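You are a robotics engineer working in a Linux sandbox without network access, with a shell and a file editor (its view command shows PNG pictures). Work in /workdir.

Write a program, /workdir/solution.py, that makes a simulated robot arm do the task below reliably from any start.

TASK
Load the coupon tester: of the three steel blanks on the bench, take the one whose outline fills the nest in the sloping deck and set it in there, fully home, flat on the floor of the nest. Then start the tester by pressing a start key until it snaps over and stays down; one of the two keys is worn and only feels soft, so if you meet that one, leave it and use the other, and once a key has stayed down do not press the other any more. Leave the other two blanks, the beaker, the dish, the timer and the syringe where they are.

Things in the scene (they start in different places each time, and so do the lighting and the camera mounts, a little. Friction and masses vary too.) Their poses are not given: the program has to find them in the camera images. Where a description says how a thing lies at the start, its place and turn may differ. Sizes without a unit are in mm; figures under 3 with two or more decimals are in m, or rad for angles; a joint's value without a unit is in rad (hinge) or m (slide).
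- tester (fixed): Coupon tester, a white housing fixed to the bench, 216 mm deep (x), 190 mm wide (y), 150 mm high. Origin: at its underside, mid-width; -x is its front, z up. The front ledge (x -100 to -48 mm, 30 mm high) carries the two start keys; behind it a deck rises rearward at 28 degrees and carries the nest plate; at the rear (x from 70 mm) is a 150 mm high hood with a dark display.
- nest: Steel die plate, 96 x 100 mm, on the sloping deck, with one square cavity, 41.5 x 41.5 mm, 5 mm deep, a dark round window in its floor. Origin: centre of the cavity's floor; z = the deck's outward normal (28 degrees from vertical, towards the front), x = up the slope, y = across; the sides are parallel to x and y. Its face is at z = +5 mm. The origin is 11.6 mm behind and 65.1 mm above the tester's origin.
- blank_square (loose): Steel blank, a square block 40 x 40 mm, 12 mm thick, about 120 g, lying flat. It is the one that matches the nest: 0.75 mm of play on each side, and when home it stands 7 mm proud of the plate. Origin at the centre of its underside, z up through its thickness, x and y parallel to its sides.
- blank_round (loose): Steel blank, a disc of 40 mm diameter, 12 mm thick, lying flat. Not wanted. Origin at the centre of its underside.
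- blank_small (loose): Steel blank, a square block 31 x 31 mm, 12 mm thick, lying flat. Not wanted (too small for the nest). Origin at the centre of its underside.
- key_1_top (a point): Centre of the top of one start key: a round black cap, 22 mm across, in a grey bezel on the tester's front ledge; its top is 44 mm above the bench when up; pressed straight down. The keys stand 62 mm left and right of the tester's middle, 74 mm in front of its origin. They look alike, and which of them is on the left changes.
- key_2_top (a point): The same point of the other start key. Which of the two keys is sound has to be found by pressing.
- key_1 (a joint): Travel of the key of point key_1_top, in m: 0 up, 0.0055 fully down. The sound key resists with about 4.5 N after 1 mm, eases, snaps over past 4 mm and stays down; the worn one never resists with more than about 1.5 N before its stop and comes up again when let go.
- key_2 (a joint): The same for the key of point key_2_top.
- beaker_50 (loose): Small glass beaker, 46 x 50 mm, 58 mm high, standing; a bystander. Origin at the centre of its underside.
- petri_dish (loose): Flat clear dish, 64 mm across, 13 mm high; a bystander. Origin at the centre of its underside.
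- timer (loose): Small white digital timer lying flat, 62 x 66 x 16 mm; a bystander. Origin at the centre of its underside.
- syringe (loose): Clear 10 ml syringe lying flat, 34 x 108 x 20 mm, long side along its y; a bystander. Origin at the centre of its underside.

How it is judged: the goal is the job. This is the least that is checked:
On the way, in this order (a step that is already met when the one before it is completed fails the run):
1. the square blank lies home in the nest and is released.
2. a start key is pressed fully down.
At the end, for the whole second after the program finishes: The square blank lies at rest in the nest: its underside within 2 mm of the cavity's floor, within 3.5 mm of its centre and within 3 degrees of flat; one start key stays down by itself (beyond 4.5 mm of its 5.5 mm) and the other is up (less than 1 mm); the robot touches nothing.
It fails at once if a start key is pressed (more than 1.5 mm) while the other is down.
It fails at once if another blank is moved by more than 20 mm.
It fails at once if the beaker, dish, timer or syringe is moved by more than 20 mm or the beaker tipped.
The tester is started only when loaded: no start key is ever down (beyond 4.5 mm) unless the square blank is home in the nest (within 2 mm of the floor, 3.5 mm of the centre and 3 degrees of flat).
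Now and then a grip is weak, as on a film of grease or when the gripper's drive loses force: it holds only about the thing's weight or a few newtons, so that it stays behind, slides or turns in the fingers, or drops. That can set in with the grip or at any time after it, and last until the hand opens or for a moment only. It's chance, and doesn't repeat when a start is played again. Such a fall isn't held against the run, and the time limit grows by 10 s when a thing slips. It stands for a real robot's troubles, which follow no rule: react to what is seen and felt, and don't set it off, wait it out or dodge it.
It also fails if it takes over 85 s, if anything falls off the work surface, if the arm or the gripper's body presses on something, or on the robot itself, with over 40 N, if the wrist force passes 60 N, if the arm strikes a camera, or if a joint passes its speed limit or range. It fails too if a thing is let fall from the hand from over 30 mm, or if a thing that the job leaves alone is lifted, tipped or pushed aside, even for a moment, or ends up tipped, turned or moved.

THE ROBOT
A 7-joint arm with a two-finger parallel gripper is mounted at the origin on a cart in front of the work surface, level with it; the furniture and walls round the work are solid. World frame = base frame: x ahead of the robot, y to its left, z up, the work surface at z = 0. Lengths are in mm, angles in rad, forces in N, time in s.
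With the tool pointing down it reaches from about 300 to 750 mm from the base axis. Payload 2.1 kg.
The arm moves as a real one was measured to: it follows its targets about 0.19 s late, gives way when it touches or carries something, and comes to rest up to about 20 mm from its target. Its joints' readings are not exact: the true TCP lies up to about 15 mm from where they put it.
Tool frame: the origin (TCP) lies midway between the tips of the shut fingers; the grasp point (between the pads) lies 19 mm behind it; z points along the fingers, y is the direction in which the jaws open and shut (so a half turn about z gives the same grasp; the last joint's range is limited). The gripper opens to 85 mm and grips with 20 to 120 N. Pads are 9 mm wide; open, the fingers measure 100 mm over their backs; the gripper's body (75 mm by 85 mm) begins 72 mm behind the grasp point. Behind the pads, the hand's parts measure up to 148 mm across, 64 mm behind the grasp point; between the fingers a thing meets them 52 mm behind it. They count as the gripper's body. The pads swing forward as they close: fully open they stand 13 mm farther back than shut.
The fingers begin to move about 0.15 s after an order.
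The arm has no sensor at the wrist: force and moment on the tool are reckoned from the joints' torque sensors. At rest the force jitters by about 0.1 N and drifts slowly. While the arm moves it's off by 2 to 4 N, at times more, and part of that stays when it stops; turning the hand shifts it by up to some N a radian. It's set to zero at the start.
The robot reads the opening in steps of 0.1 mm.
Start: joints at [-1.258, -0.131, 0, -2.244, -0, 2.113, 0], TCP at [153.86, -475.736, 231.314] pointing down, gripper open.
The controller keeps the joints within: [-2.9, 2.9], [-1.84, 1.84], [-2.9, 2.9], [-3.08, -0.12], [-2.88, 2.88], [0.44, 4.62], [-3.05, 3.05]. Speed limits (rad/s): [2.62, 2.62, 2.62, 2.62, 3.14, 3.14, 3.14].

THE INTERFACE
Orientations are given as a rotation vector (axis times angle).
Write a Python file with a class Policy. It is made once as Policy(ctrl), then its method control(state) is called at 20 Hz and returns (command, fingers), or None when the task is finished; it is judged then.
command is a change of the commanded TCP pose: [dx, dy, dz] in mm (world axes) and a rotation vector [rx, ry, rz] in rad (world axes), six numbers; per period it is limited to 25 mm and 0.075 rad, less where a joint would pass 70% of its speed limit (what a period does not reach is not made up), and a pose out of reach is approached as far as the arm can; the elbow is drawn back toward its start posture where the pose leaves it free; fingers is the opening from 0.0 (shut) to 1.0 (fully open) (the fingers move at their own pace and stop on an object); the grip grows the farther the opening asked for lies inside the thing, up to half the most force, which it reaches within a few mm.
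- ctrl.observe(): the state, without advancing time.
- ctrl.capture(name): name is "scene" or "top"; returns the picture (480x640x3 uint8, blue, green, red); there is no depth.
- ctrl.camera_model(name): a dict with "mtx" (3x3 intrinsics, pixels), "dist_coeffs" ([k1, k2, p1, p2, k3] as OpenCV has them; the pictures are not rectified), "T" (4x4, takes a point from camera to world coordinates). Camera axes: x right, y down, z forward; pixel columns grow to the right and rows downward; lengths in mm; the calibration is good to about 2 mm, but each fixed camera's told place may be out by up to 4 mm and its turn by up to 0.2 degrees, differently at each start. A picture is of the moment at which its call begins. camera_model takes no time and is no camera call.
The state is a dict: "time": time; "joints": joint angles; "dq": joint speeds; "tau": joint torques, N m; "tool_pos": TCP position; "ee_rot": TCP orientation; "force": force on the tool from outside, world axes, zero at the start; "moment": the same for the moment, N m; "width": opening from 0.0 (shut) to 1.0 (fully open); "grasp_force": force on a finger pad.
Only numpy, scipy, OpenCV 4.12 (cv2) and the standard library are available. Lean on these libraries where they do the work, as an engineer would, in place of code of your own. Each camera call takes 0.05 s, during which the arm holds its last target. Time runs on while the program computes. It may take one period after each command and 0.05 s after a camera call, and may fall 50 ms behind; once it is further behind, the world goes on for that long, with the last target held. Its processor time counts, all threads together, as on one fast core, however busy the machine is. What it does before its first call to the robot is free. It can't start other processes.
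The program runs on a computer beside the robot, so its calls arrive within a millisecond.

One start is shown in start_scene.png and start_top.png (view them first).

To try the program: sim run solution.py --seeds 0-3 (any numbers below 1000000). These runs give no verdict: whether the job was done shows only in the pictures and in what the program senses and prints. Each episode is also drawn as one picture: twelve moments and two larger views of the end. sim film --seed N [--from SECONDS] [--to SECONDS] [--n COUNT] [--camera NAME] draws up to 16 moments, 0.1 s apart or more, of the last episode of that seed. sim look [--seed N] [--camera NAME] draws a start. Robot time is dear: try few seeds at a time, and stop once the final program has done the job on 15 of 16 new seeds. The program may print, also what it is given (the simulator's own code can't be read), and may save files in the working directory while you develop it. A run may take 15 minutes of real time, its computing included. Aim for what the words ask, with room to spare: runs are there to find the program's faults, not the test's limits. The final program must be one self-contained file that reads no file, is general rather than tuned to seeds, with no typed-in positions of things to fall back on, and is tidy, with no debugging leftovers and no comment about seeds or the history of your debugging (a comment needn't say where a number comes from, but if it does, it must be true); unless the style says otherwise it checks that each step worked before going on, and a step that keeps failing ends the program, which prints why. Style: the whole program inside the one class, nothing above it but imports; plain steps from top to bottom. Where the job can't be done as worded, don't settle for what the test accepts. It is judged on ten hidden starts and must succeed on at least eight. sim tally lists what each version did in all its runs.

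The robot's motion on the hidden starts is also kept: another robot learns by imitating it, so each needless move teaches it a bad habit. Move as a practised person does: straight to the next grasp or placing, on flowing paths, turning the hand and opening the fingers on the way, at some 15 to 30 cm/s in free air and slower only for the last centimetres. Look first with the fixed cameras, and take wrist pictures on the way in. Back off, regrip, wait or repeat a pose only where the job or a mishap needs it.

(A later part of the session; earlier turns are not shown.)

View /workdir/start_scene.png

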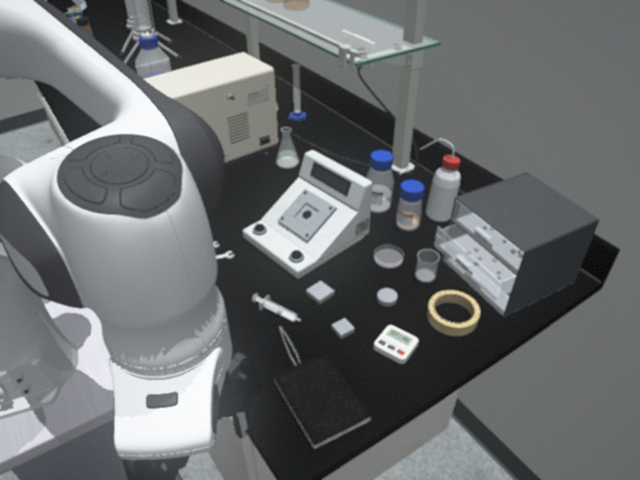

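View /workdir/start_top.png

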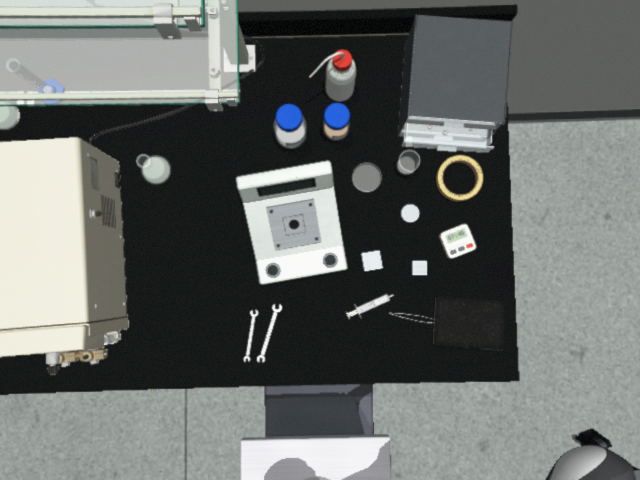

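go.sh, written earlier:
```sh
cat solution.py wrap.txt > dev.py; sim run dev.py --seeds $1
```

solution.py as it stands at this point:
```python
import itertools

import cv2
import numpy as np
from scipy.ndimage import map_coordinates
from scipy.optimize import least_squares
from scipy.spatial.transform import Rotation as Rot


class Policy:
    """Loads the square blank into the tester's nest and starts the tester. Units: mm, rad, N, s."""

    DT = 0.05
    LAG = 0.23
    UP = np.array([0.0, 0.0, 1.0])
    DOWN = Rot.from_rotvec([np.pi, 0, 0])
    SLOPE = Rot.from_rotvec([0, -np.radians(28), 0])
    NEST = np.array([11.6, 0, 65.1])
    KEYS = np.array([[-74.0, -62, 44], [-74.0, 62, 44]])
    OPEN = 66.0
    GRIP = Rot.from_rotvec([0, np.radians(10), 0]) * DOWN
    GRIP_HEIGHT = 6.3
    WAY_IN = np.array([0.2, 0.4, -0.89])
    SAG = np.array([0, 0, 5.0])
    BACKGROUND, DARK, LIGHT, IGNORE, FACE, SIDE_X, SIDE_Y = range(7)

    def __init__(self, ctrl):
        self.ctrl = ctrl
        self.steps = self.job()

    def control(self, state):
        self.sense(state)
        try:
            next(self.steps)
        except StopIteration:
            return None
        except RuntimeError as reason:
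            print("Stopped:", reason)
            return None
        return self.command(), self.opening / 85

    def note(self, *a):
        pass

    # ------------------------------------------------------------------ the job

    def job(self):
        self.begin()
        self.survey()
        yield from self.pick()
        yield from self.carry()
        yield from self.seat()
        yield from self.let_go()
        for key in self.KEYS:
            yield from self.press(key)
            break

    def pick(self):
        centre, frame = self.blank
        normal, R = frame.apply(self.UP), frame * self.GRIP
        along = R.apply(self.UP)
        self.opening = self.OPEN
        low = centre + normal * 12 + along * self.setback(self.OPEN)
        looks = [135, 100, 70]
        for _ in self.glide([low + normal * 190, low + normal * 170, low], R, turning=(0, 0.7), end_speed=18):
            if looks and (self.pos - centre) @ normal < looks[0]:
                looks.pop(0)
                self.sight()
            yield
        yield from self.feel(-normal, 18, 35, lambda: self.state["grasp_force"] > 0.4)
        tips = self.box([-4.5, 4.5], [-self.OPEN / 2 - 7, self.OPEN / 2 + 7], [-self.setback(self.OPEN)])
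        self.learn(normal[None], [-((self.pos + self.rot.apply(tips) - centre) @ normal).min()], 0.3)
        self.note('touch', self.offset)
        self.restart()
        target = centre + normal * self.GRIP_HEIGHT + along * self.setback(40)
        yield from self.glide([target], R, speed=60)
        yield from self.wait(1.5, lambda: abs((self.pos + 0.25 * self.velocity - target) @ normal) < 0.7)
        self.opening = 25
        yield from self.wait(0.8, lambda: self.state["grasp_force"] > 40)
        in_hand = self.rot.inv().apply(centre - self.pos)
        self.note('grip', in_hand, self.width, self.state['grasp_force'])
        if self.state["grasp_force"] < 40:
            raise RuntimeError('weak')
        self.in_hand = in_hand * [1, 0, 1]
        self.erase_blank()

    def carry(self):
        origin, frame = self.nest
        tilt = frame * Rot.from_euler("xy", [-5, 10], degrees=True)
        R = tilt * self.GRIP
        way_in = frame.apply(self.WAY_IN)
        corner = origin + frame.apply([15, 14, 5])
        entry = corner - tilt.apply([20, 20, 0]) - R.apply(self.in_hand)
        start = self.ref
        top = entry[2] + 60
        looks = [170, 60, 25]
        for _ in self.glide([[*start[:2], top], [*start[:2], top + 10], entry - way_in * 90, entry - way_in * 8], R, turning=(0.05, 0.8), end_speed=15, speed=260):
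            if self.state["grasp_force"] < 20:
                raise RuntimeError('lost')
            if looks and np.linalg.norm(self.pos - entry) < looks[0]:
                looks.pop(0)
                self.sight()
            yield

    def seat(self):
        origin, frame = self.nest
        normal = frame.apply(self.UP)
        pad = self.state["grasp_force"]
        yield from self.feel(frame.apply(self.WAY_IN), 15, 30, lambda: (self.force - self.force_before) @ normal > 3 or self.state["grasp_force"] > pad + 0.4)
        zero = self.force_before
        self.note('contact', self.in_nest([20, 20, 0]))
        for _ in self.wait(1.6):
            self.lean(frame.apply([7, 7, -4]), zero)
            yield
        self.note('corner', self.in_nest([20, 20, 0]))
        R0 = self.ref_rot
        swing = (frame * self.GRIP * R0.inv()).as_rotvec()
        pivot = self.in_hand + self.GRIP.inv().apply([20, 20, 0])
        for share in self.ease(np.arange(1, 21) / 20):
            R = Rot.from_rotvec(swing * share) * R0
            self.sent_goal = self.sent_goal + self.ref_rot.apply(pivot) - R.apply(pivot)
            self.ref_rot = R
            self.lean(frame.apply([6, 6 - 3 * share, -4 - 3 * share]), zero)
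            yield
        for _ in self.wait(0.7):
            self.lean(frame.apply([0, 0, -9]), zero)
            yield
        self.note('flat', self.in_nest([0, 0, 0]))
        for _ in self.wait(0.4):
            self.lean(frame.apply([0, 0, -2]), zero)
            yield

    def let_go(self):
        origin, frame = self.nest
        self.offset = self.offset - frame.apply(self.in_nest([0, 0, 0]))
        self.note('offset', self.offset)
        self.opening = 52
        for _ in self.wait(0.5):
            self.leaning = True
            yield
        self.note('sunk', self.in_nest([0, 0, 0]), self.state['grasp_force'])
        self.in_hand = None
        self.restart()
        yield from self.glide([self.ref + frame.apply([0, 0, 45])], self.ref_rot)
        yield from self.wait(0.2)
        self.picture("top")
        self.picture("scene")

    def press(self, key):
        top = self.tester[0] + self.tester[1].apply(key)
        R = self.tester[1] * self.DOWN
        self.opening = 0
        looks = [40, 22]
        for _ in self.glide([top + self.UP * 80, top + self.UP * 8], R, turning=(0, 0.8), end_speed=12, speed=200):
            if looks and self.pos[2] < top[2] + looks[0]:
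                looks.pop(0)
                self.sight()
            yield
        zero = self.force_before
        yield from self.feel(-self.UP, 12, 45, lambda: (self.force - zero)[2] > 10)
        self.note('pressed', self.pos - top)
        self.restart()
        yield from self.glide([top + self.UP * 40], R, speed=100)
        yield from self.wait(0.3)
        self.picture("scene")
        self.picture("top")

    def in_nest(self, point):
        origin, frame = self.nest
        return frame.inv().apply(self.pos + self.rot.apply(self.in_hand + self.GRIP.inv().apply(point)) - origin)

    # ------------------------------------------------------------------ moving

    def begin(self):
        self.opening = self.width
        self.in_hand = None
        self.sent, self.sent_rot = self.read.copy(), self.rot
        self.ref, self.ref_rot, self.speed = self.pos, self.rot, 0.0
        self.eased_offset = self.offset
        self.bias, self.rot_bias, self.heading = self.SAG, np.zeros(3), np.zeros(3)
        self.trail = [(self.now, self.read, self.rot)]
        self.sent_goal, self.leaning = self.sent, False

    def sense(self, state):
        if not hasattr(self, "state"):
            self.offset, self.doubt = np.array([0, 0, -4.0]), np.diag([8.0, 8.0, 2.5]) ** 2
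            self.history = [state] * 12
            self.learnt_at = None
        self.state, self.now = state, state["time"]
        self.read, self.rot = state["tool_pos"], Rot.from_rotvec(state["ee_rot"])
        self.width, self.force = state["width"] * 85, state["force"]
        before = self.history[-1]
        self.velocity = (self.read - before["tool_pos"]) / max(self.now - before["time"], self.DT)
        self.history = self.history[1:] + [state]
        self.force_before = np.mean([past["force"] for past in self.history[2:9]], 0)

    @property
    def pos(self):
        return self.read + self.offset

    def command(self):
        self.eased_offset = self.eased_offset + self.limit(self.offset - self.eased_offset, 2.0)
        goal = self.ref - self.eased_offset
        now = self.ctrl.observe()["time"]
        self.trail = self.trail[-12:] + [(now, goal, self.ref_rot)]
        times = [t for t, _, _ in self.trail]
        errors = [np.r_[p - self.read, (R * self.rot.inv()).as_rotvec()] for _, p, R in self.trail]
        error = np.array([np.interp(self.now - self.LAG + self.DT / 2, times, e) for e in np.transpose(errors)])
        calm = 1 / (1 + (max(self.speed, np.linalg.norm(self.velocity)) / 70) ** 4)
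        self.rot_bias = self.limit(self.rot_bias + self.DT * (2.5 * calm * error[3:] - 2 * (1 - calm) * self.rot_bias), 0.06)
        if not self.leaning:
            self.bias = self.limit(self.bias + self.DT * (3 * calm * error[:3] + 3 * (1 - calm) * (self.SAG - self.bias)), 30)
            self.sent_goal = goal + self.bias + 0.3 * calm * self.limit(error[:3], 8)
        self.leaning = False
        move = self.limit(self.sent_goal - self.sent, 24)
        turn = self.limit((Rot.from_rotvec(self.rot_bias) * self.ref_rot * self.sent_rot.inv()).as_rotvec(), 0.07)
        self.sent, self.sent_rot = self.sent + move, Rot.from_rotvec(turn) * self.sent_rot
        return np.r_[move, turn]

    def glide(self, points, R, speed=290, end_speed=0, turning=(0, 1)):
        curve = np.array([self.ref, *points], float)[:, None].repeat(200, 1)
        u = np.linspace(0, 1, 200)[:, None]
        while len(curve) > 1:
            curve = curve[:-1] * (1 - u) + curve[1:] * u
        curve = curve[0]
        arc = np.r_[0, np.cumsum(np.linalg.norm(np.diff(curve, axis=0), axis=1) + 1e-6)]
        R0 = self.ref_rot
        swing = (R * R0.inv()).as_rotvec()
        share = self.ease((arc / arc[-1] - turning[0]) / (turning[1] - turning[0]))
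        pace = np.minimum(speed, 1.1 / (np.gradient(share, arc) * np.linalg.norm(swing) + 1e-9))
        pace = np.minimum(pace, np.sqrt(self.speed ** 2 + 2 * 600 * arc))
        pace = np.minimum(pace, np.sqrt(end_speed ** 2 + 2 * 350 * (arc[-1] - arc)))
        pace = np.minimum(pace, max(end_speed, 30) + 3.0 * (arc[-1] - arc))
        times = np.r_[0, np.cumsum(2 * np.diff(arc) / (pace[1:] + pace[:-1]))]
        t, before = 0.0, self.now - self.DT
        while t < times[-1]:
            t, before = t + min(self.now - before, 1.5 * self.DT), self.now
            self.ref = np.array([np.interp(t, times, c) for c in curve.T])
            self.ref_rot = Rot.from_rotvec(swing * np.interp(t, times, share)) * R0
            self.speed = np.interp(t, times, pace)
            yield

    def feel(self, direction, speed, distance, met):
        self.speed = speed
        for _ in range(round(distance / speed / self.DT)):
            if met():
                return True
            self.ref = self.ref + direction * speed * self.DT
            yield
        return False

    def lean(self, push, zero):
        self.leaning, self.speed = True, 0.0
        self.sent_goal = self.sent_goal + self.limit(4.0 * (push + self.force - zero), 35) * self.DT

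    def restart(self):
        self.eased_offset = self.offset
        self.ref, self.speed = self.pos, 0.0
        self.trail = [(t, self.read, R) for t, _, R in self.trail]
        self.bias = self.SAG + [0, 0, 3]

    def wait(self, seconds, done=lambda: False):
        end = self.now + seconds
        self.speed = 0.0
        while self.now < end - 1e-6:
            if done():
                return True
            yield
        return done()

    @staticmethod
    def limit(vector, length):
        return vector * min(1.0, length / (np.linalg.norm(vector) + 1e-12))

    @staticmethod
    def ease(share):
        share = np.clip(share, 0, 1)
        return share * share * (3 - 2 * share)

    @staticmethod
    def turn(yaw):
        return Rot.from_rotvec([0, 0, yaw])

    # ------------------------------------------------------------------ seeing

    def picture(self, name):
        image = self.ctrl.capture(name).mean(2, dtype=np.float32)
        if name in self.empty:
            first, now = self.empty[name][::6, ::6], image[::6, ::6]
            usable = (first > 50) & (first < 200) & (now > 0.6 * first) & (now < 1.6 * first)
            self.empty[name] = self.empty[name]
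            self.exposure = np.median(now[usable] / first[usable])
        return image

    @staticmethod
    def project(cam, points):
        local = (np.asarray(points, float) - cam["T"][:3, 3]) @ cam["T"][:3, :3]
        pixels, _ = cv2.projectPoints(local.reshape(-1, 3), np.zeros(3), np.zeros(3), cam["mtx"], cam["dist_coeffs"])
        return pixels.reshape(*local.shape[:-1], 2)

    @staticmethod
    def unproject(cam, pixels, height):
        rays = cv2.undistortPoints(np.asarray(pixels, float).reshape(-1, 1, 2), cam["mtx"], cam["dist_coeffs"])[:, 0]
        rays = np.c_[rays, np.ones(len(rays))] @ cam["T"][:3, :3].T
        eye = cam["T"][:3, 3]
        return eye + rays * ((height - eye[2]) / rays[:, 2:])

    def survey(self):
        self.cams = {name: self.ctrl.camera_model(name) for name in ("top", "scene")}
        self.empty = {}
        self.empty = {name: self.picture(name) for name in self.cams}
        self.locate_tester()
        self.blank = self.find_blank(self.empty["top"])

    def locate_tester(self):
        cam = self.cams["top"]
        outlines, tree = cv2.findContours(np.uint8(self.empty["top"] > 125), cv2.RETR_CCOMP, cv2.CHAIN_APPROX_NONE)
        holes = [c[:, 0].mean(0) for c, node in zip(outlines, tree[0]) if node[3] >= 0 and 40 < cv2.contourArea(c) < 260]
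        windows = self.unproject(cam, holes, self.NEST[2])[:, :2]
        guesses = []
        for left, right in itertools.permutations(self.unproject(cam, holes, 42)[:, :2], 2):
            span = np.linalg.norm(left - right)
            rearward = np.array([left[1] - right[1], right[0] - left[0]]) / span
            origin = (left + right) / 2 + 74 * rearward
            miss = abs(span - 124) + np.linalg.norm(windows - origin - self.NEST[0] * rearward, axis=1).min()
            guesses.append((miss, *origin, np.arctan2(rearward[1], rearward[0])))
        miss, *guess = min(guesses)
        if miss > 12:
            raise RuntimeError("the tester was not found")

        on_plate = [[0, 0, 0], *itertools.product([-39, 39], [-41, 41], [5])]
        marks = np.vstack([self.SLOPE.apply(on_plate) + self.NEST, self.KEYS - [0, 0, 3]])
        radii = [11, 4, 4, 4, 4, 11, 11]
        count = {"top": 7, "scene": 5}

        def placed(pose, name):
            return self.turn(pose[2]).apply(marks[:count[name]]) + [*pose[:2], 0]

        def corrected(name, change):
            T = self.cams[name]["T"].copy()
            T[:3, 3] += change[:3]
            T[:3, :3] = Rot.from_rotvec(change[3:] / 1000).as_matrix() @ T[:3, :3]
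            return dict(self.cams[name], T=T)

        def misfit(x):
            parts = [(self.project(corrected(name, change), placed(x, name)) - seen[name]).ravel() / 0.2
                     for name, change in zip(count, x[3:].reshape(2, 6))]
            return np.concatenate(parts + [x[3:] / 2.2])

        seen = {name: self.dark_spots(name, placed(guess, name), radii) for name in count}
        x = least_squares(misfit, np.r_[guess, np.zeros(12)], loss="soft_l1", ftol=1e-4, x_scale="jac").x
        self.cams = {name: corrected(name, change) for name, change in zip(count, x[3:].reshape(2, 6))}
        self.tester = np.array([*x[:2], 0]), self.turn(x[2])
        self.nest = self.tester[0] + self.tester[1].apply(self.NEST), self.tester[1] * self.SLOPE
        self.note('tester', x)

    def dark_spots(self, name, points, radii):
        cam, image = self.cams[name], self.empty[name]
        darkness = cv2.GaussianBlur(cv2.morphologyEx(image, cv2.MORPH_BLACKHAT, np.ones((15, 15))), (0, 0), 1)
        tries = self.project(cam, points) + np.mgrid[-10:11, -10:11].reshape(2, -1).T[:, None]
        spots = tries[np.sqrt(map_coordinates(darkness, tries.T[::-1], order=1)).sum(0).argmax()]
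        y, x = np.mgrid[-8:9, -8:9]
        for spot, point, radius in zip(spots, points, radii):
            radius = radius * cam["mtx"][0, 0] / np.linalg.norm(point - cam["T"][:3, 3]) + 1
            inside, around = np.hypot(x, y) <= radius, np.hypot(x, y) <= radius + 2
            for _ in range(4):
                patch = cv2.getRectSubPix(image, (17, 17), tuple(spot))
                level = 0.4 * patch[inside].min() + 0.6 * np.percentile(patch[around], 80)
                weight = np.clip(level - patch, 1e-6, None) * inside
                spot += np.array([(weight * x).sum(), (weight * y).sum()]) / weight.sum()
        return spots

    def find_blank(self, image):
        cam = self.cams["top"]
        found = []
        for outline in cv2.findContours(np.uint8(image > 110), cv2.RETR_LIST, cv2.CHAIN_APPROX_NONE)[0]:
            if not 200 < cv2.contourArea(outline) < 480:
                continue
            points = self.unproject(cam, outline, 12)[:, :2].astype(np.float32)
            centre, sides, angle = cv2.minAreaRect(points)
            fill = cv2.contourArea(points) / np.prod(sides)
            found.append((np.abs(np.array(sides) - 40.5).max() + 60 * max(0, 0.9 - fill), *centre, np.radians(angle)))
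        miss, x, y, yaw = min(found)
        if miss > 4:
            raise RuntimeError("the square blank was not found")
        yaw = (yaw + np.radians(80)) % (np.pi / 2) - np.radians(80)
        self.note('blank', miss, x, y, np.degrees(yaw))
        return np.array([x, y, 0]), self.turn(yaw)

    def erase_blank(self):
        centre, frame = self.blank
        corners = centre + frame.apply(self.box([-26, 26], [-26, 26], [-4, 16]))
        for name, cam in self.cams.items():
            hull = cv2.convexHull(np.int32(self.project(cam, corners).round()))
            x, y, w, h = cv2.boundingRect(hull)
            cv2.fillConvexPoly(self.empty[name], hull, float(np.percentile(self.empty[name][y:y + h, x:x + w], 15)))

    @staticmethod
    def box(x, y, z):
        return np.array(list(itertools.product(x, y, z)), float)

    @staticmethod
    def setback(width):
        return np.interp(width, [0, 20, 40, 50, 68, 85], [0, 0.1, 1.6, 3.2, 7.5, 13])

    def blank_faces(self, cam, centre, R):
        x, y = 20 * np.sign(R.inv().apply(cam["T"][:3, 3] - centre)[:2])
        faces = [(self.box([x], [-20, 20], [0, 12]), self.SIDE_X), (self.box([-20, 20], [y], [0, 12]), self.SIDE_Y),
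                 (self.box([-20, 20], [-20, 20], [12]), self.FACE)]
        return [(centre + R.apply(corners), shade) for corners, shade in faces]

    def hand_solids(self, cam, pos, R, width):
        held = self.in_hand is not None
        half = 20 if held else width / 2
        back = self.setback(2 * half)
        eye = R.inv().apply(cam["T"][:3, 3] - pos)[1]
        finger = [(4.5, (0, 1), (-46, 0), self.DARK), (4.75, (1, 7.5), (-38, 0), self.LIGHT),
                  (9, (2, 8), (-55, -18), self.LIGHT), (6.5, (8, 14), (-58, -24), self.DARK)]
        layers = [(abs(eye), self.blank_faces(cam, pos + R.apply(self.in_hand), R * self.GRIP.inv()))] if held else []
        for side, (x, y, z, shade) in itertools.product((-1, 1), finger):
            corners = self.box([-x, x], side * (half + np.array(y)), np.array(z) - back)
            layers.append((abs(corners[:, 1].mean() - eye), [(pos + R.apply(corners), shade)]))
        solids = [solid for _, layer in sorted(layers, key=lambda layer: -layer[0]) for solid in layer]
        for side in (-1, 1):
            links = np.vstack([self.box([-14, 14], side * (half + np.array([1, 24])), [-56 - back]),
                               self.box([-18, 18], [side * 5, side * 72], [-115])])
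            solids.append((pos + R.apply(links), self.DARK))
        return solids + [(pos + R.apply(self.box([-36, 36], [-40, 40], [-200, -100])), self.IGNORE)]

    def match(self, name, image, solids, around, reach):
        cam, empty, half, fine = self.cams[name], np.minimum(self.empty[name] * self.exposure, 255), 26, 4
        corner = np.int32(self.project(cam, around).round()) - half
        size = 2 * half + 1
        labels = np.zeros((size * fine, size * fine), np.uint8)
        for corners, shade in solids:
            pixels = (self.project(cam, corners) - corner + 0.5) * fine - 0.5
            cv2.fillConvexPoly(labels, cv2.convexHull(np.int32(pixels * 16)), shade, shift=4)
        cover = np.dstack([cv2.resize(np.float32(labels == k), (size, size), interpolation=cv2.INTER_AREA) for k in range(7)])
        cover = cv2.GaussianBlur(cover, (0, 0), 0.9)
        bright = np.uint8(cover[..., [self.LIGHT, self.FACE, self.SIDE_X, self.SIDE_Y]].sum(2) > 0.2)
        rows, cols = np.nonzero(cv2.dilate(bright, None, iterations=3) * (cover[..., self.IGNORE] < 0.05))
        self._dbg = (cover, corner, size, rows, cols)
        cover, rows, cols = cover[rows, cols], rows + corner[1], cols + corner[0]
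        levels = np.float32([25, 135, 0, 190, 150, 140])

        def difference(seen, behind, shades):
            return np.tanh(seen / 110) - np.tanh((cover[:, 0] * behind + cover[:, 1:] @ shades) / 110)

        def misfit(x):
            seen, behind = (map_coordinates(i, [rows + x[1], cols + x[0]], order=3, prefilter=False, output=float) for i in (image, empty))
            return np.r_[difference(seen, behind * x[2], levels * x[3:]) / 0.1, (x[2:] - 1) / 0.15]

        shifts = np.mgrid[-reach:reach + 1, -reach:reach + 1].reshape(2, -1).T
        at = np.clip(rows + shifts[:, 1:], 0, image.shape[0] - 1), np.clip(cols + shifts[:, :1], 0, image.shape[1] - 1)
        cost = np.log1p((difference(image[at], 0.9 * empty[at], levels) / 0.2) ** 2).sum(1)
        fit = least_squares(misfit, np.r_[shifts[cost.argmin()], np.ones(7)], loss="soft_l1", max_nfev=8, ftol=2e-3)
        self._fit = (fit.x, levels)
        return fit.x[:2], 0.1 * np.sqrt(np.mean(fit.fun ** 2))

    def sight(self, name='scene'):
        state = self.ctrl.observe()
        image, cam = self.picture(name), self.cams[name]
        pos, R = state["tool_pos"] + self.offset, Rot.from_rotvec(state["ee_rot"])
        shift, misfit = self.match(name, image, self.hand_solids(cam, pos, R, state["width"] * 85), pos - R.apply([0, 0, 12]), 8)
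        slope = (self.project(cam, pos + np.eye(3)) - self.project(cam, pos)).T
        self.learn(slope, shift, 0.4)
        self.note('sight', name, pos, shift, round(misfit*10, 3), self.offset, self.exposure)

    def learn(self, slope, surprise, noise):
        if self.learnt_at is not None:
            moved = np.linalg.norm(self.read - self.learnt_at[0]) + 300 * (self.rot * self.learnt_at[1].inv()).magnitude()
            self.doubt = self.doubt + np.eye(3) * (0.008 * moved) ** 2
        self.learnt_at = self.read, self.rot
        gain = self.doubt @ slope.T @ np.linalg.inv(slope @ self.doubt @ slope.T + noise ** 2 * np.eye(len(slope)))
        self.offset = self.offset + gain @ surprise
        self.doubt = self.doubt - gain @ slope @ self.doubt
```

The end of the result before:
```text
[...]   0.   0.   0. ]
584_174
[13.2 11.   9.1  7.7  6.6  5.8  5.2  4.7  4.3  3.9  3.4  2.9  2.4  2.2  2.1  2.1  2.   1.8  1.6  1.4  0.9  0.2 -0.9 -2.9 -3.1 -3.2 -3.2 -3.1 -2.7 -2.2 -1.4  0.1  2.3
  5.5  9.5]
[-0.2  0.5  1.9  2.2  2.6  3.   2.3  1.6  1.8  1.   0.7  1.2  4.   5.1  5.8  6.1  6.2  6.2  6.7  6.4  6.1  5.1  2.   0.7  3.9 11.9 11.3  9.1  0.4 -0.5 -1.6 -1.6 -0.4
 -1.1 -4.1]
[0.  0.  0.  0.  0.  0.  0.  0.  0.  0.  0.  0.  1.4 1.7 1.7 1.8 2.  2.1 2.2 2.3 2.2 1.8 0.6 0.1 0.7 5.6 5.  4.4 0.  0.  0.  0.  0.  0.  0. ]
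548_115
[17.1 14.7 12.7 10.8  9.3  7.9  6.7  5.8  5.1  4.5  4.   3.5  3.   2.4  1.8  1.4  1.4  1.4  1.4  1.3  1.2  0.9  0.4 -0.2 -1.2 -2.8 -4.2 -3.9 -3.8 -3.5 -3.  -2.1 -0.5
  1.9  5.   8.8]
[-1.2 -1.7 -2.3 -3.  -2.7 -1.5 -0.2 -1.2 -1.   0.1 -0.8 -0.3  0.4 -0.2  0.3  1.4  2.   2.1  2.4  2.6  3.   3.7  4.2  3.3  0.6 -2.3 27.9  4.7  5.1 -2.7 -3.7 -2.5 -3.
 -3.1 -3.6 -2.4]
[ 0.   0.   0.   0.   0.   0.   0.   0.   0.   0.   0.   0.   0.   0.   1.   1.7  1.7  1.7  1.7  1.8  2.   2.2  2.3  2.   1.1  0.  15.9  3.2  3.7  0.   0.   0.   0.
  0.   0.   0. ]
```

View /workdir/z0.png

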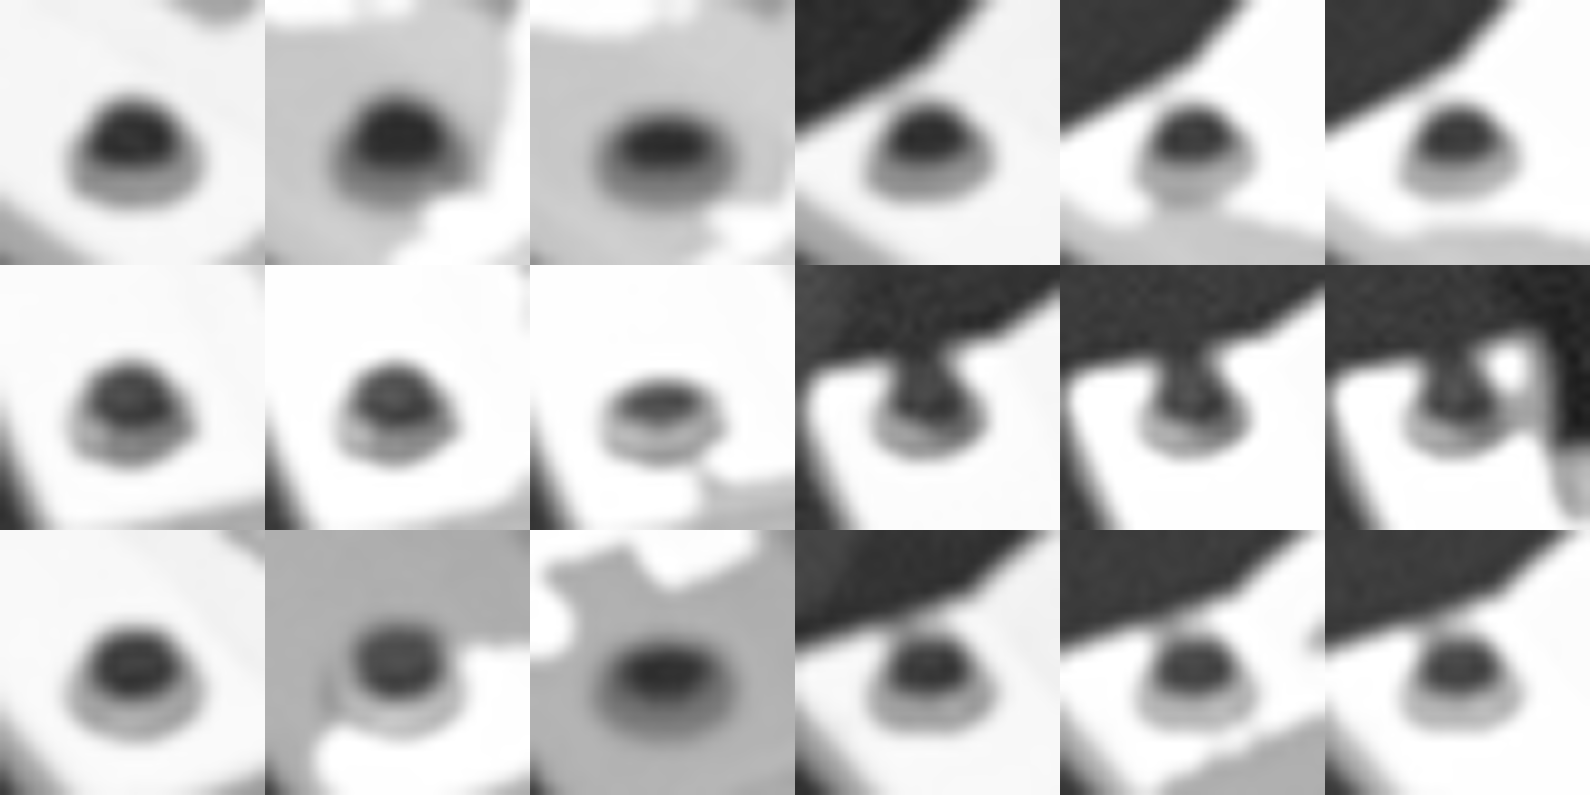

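```bash
cd /workdir; python3 - <<'E'
s=open('solution.py').read()
a=s.index("    def job(self):"); b=s.index("    # ------------------------------------------------------------------ moving")
s=s[:a]+'''    def job(self):
        self.begin()
        self.survey()
        yield from self.load()
        yield from self.start_tester()

    def load(self):
        for _ in range(4):
            if (yield from self.pick()) and (yield from self.carry()) and (yield from self.seat()):
                yield from self.let_go()
                return
            yield from self.put_down()
            yield from self.stand_back()
            self.blank = self.search_blank()
        raise RuntimeError("the blank could not be set into the nest")

    def pick(self):
        centre, frame = self.blank[0], self.best_grasp(*self.blank)
        normal, R = frame.apply(self.UP), frame * self.GRIP
        along = R.apply(self.UP)
        self.opening = self.OPEN
        low = centre + normal * 11 + along * self.setback(self.OPEN)
        looks = [140, 100, 65]
        for _ in self.glide([low + normal * 190, low + normal * 170, low], R, turning=(0, 0.7), end_speed=18):
            if looks and np.linalg.norm(self.pos - centre) < looks[0]:
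                looks.pop(0)
                self.sight_hand()
            yield

        margin = 2 + 3 * np.sqrt(normal @ self.doubt @ normal)
        touched = yield from self.feel(-normal, 18, 15 + margin, lambda: self.pad > 0.4)
        tips = self.box([-4.5, 4.5], [-self.OPEN / 2 - 7, self.OPEN / 2 + 7], [-self.setback(self.OPEN)])
        height = ((self.pos + self.rot.apply(tips) - centre) @ normal).min() + 0.5
        if touched and abs(height) < margin:
            self.learn(normal[None], [-height], 0.3)
        self.note('touch', touched, height, self.offset)
        self.restart()
        target = centre + normal * self.GRIP_HEIGHT + along * self.setback(40)
        yield from self.glide([target], R, speed=60)

        for _ in range(3):
            yield from self.wait(1.5, lambda: abs((self.pos + 0.25 * self.velocity - target) @ normal) < 0.7)
            self.opening = 25
            yield from self.wait(0.6, lambda: self.pad > 50)
            self.note('grip', self.rot.inv().apply(centre - self.pos), self.width, self.pad)
            if self.holding():
                self.in_hand = self.rot.inv().apply(centre - self.pos) * [1, 0, 1]
                self.erase_blank()
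                return True
            if not 33 < self.width < 42:
                break
            print("The grip is weak: gripping again.")
            self.opening = self.OPEN
            yield from self.wait(0.6, lambda: self.width > self.OPEN - 1)
        return False

    def holding(self):
        return self.pad > 40 and 33 < self.width < 42

    def carry(self):
        origin, frame = self.nest
        tilt = frame * Rot.from_euler("xy", [-5, 10], degrees=True)
        R = tilt * self.GRIP
        way_in = frame.apply(self.WAY_IN)
        entry = origin + frame.apply([15, 13.5, 5]) - tilt.apply(self.CORNER) - R.apply(self.in_hand)
        if self.over_tester(self.ref):
            way = [self.ref + self.UP * 70, entry - way_in * 50]
        else:
            way = self.round_the_hood(self.ref) + [entry - way_in * 90]
        looks = [170, 70, 30]
        for _ in self.glide(way + [entry - way_in * 7], R, speed=260, turning=(0.08, 0.8), end_speed=15):
            if not self.holding():
                print("The blank slipped on the way.")
                return False
            if looks and np.linalg.norm(self.pos - entry) < looks[0]:
                looks.pop(0)
                self.sight_hand()
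            yield
        return True

    def round_the_hood(self, spot):
        x, y, _ = self.tester[1].inv().apply(spot - self.tester[0])
        return [np.r_[spot[:2], 130], self.tester[0] + self.tester[1].apply([min(x, 60 - x), y, 150])]

    def over_tester(self, point):
        x, y, _ = self.tester[1].inv().apply(point - self.tester[0])
        return -105 < x < 120 and abs(y) < 100

    def seat(self):
        frame = self.nest[1]
        normal = frame.apply(self.UP)
        touched = yield from self.feel(frame.apply(self.WAY_IN), 15, 28, lambda: (self.force - self.force_before) @ normal > 2.5 or self.stalled())
        zero, first = self.force_before, self.in_nest(self.CORNER)
        self.note('contact', touched, first)

        def cornered():
            resistance = frame.inv().apply(zero - self.force)
            return resistance[:2].min() > 4.5 and self.stalled()

        for _ in self.wait(2.5, cornered):
            if np.abs(self.in_nest(self.CORNER) - first).max() > 20 or not self.holding():
                break
            self.lean(frame.apply([7, 7, -4]), zero)
            yield
        corner = self.in_nest(self.CORNER)
        self.note('corner', cornered(), corner, self.pad)
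        if not cornered():
            print("The blank's corner did not catch in the nest.")
            return False

        tilted = self.ref_rot
        swing = (frame * self.GRIP * tilted.inv()).as_rotvec()
        pivot = self.in_hand + self.GRIP.inv().apply(self.CORNER)
        for share in self.ease(np.arange(1, 21) / 20):
            R = Rot.from_rotvec(swing * share) * tilted
            self.sent_goal = self.sent_goal + self.ref_rot.apply(pivot) - R.apply(pivot)
            self.ref_rot = R
            self.lean(frame.apply([6 - 2 * share, 6 - 4 * share, -4 - 4 * share]), zero)
            yield
        for _ in self.wait(0.6):
            self.lean(frame.apply([0, 0, -8]), zero)
            yield
        flat = self.in_nest([0, 0, 0])
        self.note('flat', flat, flat - corner + self.CORNER, self.pad)
        for _ in self.wait(0.3):
            self.lean(frame.apply([0, 0, 0]), zero)
            yield
        return True

    def stalled(self):
        return np.linalg.norm(self.read - self.history[-5]["tool_pos"]) < 0.4

    def let_go(self):
        self.opening = 56
        for _ in self.wait(0.6, lambda: self.width > 52):
            self.leaning = True
            yield
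        self.in_hand = None
        self.restart()

    def put_down(self):
        yield from self.let_go()

    def stand_back(self):
        lifted = self.ref - self.rot.apply(self.UP) * 120
        yield from self.glide([lifted, np.r_[lifted[:2], 250], self.LOOKOUT], self.DOWN, turning=(0.2, 1))
        yield from self.wait(0.3)

    def search_blank(self):
        self.picture("top")
        self.picture("scene")
        raise RuntimeError('nyi')

    def start_tester(self):
        way = [self.ref + self.nest[1].apply(self.UP) * 70]
        for key in self.KEYS:
            top = self.tester[0] + self.tester[1].apply(key)
            R = self.tester[1] * self.DOWN
            yield from self.reach_key(way, top, R)
            down = yield from self.press(top)
            if down:
                yield from self.glide([top + self.UP * 50], R, speed=150)
                return
            way = [top + self.UP * 55]

    def reach_key(self, way, top, R):
        looks = [45, 25]
        start = self.pos
        for _ in self.glide(way + [top + self.UP * 65, top + self.UP * 7], R, speed=220, turning=(0.15, 0.8), end_speed=12):
            if np.linalg.norm(self.pos - start) > 22:
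                self.opening = 0
            if looks and np.linalg.norm(self.pos - top) < looks[0]:
                looks.pop(0)
                self.sight_hand()
            yield

    def press(self, top):
        yield from self.feel(-self.UP, 12, 22, lambda: self.pad > 0.1)
        touch, felt = self.pos[2], []
        for _ in self.feel(-self.UP, 12, 25, lambda: self.pad > 3.5):
            felt.append((touch - self.pos[2], self.pad))
            yield
        bottom, back = self.pos[2], []
        self.note('pressed', self.pos - top, touch - bottom, self.offset)
        print(np.array(felt).T)
        self.restart()
        for _ in self.feel(self.UP, 20, 20, lambda: self.pos[2] > bottom + 4):
            back.append((self.pos[2] - bottom, self.pad))
            yield
        print(np.array(back).T)
        return max(f for d, f in felt if d < 3) > 1.5

    def in_nest(self, point):
        origin, frame = self.nest
        return frame.inv().apply(self.pos + self.rot.apply(self.in_hand + self.GRIP.inv().apply(point)) - origin)

    def best_grasp(self, centre, frame):
        cam = self.cams["top"]
        clutter = np.uint8(self.empty["top"] > 100)
        outline = centre + frame.apply(self.box([-27, 27], [-27, 27], [0, 12]))
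        cv2.fillConvexPoly(clutter, cv2.convexHull(np.int32(self.project(cam, outline).round())), 0)
        free = cv2.distanceTransform(1 - clutter, cv2.DIST_L2, 5) * cam["T"][2, 3] / cam["mtx"][0, 0]
        fingers = np.vstack([self.box([-5, 5], [-41, -33, 33, 41], [-7]), self.box([-12, 12], [-52, 52], [-55])])
        hand = np.vstack([fingers, self.box([-20, 20], [-74, 74], [-85, -130]), self.box([-38, 38], [-35, 35], [-95, -150])])

        def merit(option):
            points = centre + (option * self.GRIP).apply(hand)
            x, y, z = self.tester[1].inv().apply(points - self.tester[0]).T
            if self.over_tester(centre):
                room = np.maximum(70 - x, z - 150).min()
                keys = self.tester[0] + self.tester[1].apply(self.KEYS)
                room = min(room, np.linalg.norm(points[:, None] - keys, axis=2).min() - 17)
                liked = self.tester[1]
            else:
                beside = np.hypot(np.maximum(np.abs(x - 8) - 108, 0), np.maximum(np.abs(y) - 95, 0))
                above = z - np.interp(x, [-48, 50, 55], [45, 90, 150])
                pixels = self.project(cam, points[:len(fingers)] * [1, 1, 0.4])
                room = min(np.maximum(beside, above).min(), map_coordinates(free, pixels.T[::-1], order=1).min())
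                liked = self.turn(-0.6)
            self.note('option', np.degrees(option.as_euler('zyx')[0]), room)
            return min(room, 22) - 9 * (option * liked.inv()).magnitude()

        return max((frame * self.turn(k * np.pi / 2) for k in range(4)), key=merit)

'''+s[b:]
def rep(a,b):
    global s
    assert a in s,a
    s=s.replace(a,b)
rep("GRIP_HEIGHT = 6.3\n","GRIP_HEIGHT = 6.6\n    CORNER = np.array([20.0, 20, 0])\n    LOOKOUT = np.array([320.0, 0, 260])\n")
rep('self.width, self.force = state["width"] * 85, state["force"]','self.width, self.force, self.pad = state["width"] * 85, state["force"], state["grasp_force"]')
rep("def sight(self, name='scene'):","def sight_hand(self, name='scene'):")
rep("np.eye(3) * (0.008 * moved) ** 2","np.diag([0.04, 0.04, 0.002]) * moved")
rep("        yaw = (yaw + np.radians(80)) % (np.pi / 2) - np.radians(80)\n","")
open('solution.py','w').write(s)
E
cat > drop.txt <<'E'

Dev=Policy
class Policy(Dev):
    once=True
    def seat(s):
        if not s.once: return (yield from super().seat())
        s.once=False
        o,F=s.nest; k=int(s.tester[0][0]*7)%len(DROPS); x,y,z,yaw=DROPS[k]; print('drop',DROPS[k])
        R=F*s.turn(yaw)*s.GRIP
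        yield from s.glide([s.ref+F.apply([0,0,30]),o+F.apply([x,y,z+30]),o+F.apply([x,y,z+6])],R); yield from s.wait(.5)
        yield from s.let_go(); yield from s.wait(.5)
        return False
DROPS=[(-7,-8,8,.1),(10,-28,15,.4),(-20,-70,15,.2),(-45,-15,20,-.3),(3,3,8,0),(-80,0,35,.3)]
E
sh go.sh 4-7
```

```text
seed 4: ran (17.57 s, 0.17 s of it while the program computed)
  peaks (forces smoothed over 0.04 s; joint_speed as a share of its limit): {'wrist_N': 17.13, 'joint_speed': 0.34}
  printed:
    0.00 tester [608.75 114.11  -0.21   0.17   0.02   1.54   0.18  -0.2    0.68  -0.17  -0.02  -0.15   0.11  -0.04  -0.55]
    0.00 blank 1.18 554.2 -38.6 12.3
    0.00 option 12.3 5.69
    0.00 option 102.3 3.82
    0.00 option -167.7 17.28
    0.00 option -77.7 30.71
    2.67 sight scene [529.61 -50.45 135.79] [-4.13 -3.89] 0.54 [-1.3  13.01 -2.68] 1.19
    2.88 sight scene [539.52 -21.41  91.21] [-0.13  0.35] 0.59 [-1.88 12.46 -2.7 ] 1.2
    3.08 sight scene [542.3  -26.62  61.93] [-0.31  0.87] 0.45 [-3.25 11.13 -2.57] 1.23
    4.28 touch True 1.0 [-2.65 12.12 -3.55]
    5.47 grip [ 1.1  -0.94  5.73] 35.75 61.44
    5.92 sight scene [552.33 -39.08  17.47] [-0.88  0.57] 0.69 [-4.76 11.81 -3.57] 1.22
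    7.17 sight scene [568.3   76.83 120.42] [-0.28  1.06] 0.65 [-6.93  9.27 -3.8 ] 1.3
    7.62 sight scene [586.69 102.92  91.11] [ 0.02 -0.39] 0.73 [-6.44 10.03 -3.74] 1.29
    8.62 contact True [15.26 14.85  1.31]
    10.03 corner True [25.16 24.96 -0.95] 61.64
    11.62 flat [4.39 7.39 1.35] [-0.76  2.43  2.3 ] 61.61
    13.28 sight scene [533.65  66.33  83.8 ] [ 0.47 -0.5 ] 0.63 [-5.05 10.69 -3.7 ] 1.28
    13.47 sight scene [524.17  66.72  67.24] [-0.14 -0.18] 0.7 [-5.06 11.09 -3.68] 1.27
    15.07 pressed [ 0.23  0.12 -5.84] 5.75 [-5.06 11.09 -3.68]
    [[0.   0.19 0.2  0.22 0.27 0.37 0.53 0.72 1.01 1.43 2.06 3.08 4.81]
     [0.91 1.4  1.42 1.44 1.53 1.71 1.91 2.12 2.27 2.29 1.98 1.05 0.  ]]
    [[ 0.   -0.    0.11  0.56  0.98  1.44  1.98  2.63  3.38]
     [ 7.56  6.87  4.72  0.    0.    0.    0.    0.    0.  ]]
    /workdir/log/r608_114.pkl
seed 5: ran (20.96 s, 0.06 s of it while the program computed)
  peaks (forces smoothed over 0.04 s; joint_speed as a share of its limit): {'wrist_N': 19.52, 'joint_speed': 0.35}
  printed:
    0.00 tester [615.36 172.77  -0.11   0.02  -0.71   2.4   -0.77   0.08   0.72  -0.02   0.71   0.18  -0.29   0.2   -0.43]
    0.00 blank 1.11 666.34 -198.13 11.53
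    0.00 option 11.53 32.67
    0.00 option 101.53 49.73
    0.00 option -168.47 32.82
    0.00 option -78.47 50.64
    2.55 sight scene [ 642.68 -194.96  125.95] [-3.  -4.4] 0.67 [ 2.65 11.56 -2.78] 1.05
    2.70 sight scene [ 655.92 -178.11   89.01] [-0.11  0.43] 0.59 [ 1.96 10.98 -2.79] 1.02
    2.85 sight scene [ 657.77 -181.49   59.15] [-0.01  0.15] 0.65 [ 1.75 10.75 -2.77] 1.01
    4.05 touch True 1.38 [ 2.84 11.84 -4.13]
    5.20 grip [0.52 0.79 5.  ] 35.89 61.96
    6.90 sight scene [586.26   7.89 126.22] [-1.13  0.91] 1.02 [-0.58 10.79 -4.3 ] 1.14
    7.51 sight scene [577.66 126.55 111.94] [0.03 1.54] 0.92 [-2.79  7.   -4.7 ] 1.15
    7.91 sight scene [594.79 159.17  91.03] [-0.17  0.1 ] 0.76 [-3.17  6.97 -4.72] 1.15
    9.11 contact True [16.86 14.39 -0.94]
    10.16 corner True [25.71 24.98 -2.98] 62.35
    11.76 flat [ 5.2   7.28 -0.43] [-0.51  2.3   2.54] 66.05
    13.41 sight scene [546.43 117.43  83.88] [ 0.48 -1.07] 0.85 [-0.97  8.91 -4.61] 1.15
    13.61 sight scene [537.18 117.79  67.32] [-0.2 -0.6] 0.87 [-0.61 10.14 -4.57] 1.15
    15.16 pressed [ 0.06  0.29 -6.49] 5.69 [-0.61 10.14 -4.57]
    [[0.   0.56 1.07 1.54 2.   2.47 2.95 3.48 4.03 4.62 5.24]
     [0.39 0.22 0.29 0.34 0.38 0.43 0.48 0.53 0.59 0.65 0.71]]
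    [[0.   0.01 0.04 0.5  1.16 1.99 2.91 3.84]
     [4.66 3.89 3.6  0.66 0.57 0.48 0.39 0.29]]
    16.61 sight scene [539.41 234.76  82.69] [-0.66  1.07] 1.11 [-3.1   8.39 -4.88] 1.14
    16.86 sight scene [537.68 237.76  62.71] [-0.41 -0.04] 0.74 [-3.63  8.8  -4.86] 1.15
    18.46 pressed [ 1.22  0.57 -6.84] 5.94 [-3.63  8.8  -4.86]
    [[0.   0.06 0.06 0.07 0.08 0.12 0.23 0.46 0.73 1.11 1.63 2.47 3.94]
     [1.31 1.3  1.36 1.39 1.38 1.47 1.69 1.98 2.21 2.31 2.17 1.53 0.01]]
    [[ 0.    0.65  0.5   0.99  1.28  1.62  2.06  2.61  3.33]
     [20.    0.    2.92  0.    0.    0.    0.    0.    0.  ]]
    /workdir/log/r615_172.pkl
seed 6: ran (20.02 s, 0.12 s of it while the program computed)
  peaks (forces smoothed over 0.04 s; joint_speed as a share of its limit): {'wrist_N': 17.45, 'joint_speed': 0.39}
  printed:
    0.00 tester [585.6   12.15  -0.06   0.1    0.53  -1.25   0.69  -0.35   0.07  -0.1   -0.53  -0.85  -1.42   0.32  -0.18]
    0.00 blank 1.37 574.94 -185.82 36.85
    0.00 option 36.85 24.55
    0.00 option 126.85 21.93
    0.00 option -143.15 33.29
    0.00 option -53.15 22.12
    2.42 sight scene [ 553.   -186.12  131.15] [-1.82 -4.52] 0.55 [ 3.61 10.35 -2.88] 1.1
    2.58 sight scene [ 566.91 -167.72   94.03] [-0.23  0.57] 0.5 [ 2.68  9.66 -2.9 ] 1.09
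    2.77 sight scene [ 567.21 -172.4    55.69] [-0.15  0.38] 0.55 [ 2.03  9.15 -2.83] 1.07
    3.98 touch True 0.6 [ 2.41  9.62 -3.42]
    4.72 grip [-3.7   2.79  8.33] 35.31 61.88
    5.67 sight scene [ 585.22 -157.6   123.48] [ 0.13 -0.52] 0.39 [ 3.36 10.52 -3.36] 1.12
    6.22 sight scene [568.64 -43.22 118.47] [-0.89  1.54] 0.58 [-0.27  8.08 -3.63] 1.14
    6.67 sight scene [568.46  -0.3   98.04] [0.02 0.15] 0.62 [-0.41  7.79 -3.65] 1.14
    7.83 contact True [15.61 15.47  0.5 ]
    9.12 corner True [23.22 24.01 -1.19] 62.26
    10.72 flat [ 3.26  6.12 -0.37] [0.03 2.11 0.82] 62.57
    12.38 sight scene [514.6  -42.42  86.51] [ 0.42 -1.04] 0.52 [ 1.49  9.45 -3.58] 1.12
    12.57 sight scene [508.73 -42.68  68.25] [-0.1  -0.29] 0.47 [ 1.64  9.99 -3.56] 1.12
    14.28 pressed [-0.01 -0.83 -5.76] 5.57 [ 1.64  9.99 -3.56]
    [[0.   0.5  0.97 1.42 1.88 2.37 2.89 3.44 4.03 4.65 5.28 5.55 5.55 5.56 5.57]
     [0.12 0.25 0.29 0.34 0.38 0.43 0.49 0.54 0.6  0.67 0.73 2.98 2.95 3.16 3.45]]
    [[ 0.   -0.01 -0.    0.46  1.12  1.94  2.83  3.76]
     [ 3.72  3.89  3.94  0.62  0.57  0.48  0.39  0.3 ]]
    15.68 sight scene [511.19  68.65  84.92] [-0.74  0.95] 0.58 [-0.67  8.75 -3.76] 1.12
    15.97 sight scene [506.19  76.22  65.41] [-0.11  0.1 ] 0.53 [-0.9   8.67 -3.77] 1.11
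    17.52 pressed [ 1.24  0.09 -6.27] 5.6 [-0.9   8.67 -3.77]
    [[0.   0.09 0.1  0.11 0.11 0.14 0.25 0.5  0.91 1.54 2.52 4.16]
     [1.74 1.8  1.82 1.84 1.86 1.89 2.03 2.23 2.32 2.09 1.24 0.  ]]
    [[ 0.    0.38  0.43  0.66  0.99  1.45  2.04  2.77  3.63]
     [15.31  1.86  2.6   0.    0.    0.    0.    0.    0.  ]]
    /workdir/log/r585_12.pkl
seed 7: ran (11.15 s, 0.1 s of it while the program computed)
  peaks (forces smoothed over 0.04 s; joint_speed as a share of its limit): {'wrist_N': 7.7, 'joint_speed': 0.3}
  printed:
    0.00 tester [627.84  75.55  -0.14  -0.4   -0.01   0.86  -0.04   0.86  -0.11   0.4    0.01   0.48   0.56  -0.51  -0.18]
    0.00 blank 1.31 490.12 -167.16 88.81
    0.00 option 88.81 24.69
    0.00 option 178.81 25.95
    0.00 option -91.19 24.92
    0.00 option -1.19 15.18
    2.20 sight scene [ 469.49 -174.16  137.77] [-2.94 -3.68] 0.63 [ 0.63  9.96 -3.02] 1.26
    2.40 sight scene [ 483.05 -152.23   92.04] [-0.3   0.23] 0.44 [-0.    9.84 -3.01] 1.25
    2.55 sight scene [ 483.63 -155.87   62.36] [-0.11  0.17] 0.46 [-0.31  9.65 -2.98] 1.26
    3.80 touch True 0.37 [-0.1   9.97 -3.35]
    5.00 grip [ 1.19 -0.69  6.17] 35.6 61.5
    6.55 sight scene [539.04 -61.32 129.18] [-0.33  0.27] 0.65 [-1.05  9.7  -3.39] 1.22
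    The blank slipped on the way.
    Stopped: nyi
    /workdir/log/r627_75.pkl
seed 4 drawn, picture: /workdir/pics/film_28_4.png
seed 5 drawn, picture: /workdir/pics/film_28_5.png
seed 6 drawn, picture: /workdir/pics/film_28_6.png
seed 7 drawn, picture: /workdir/pics/film_28_7.png
4 run
```

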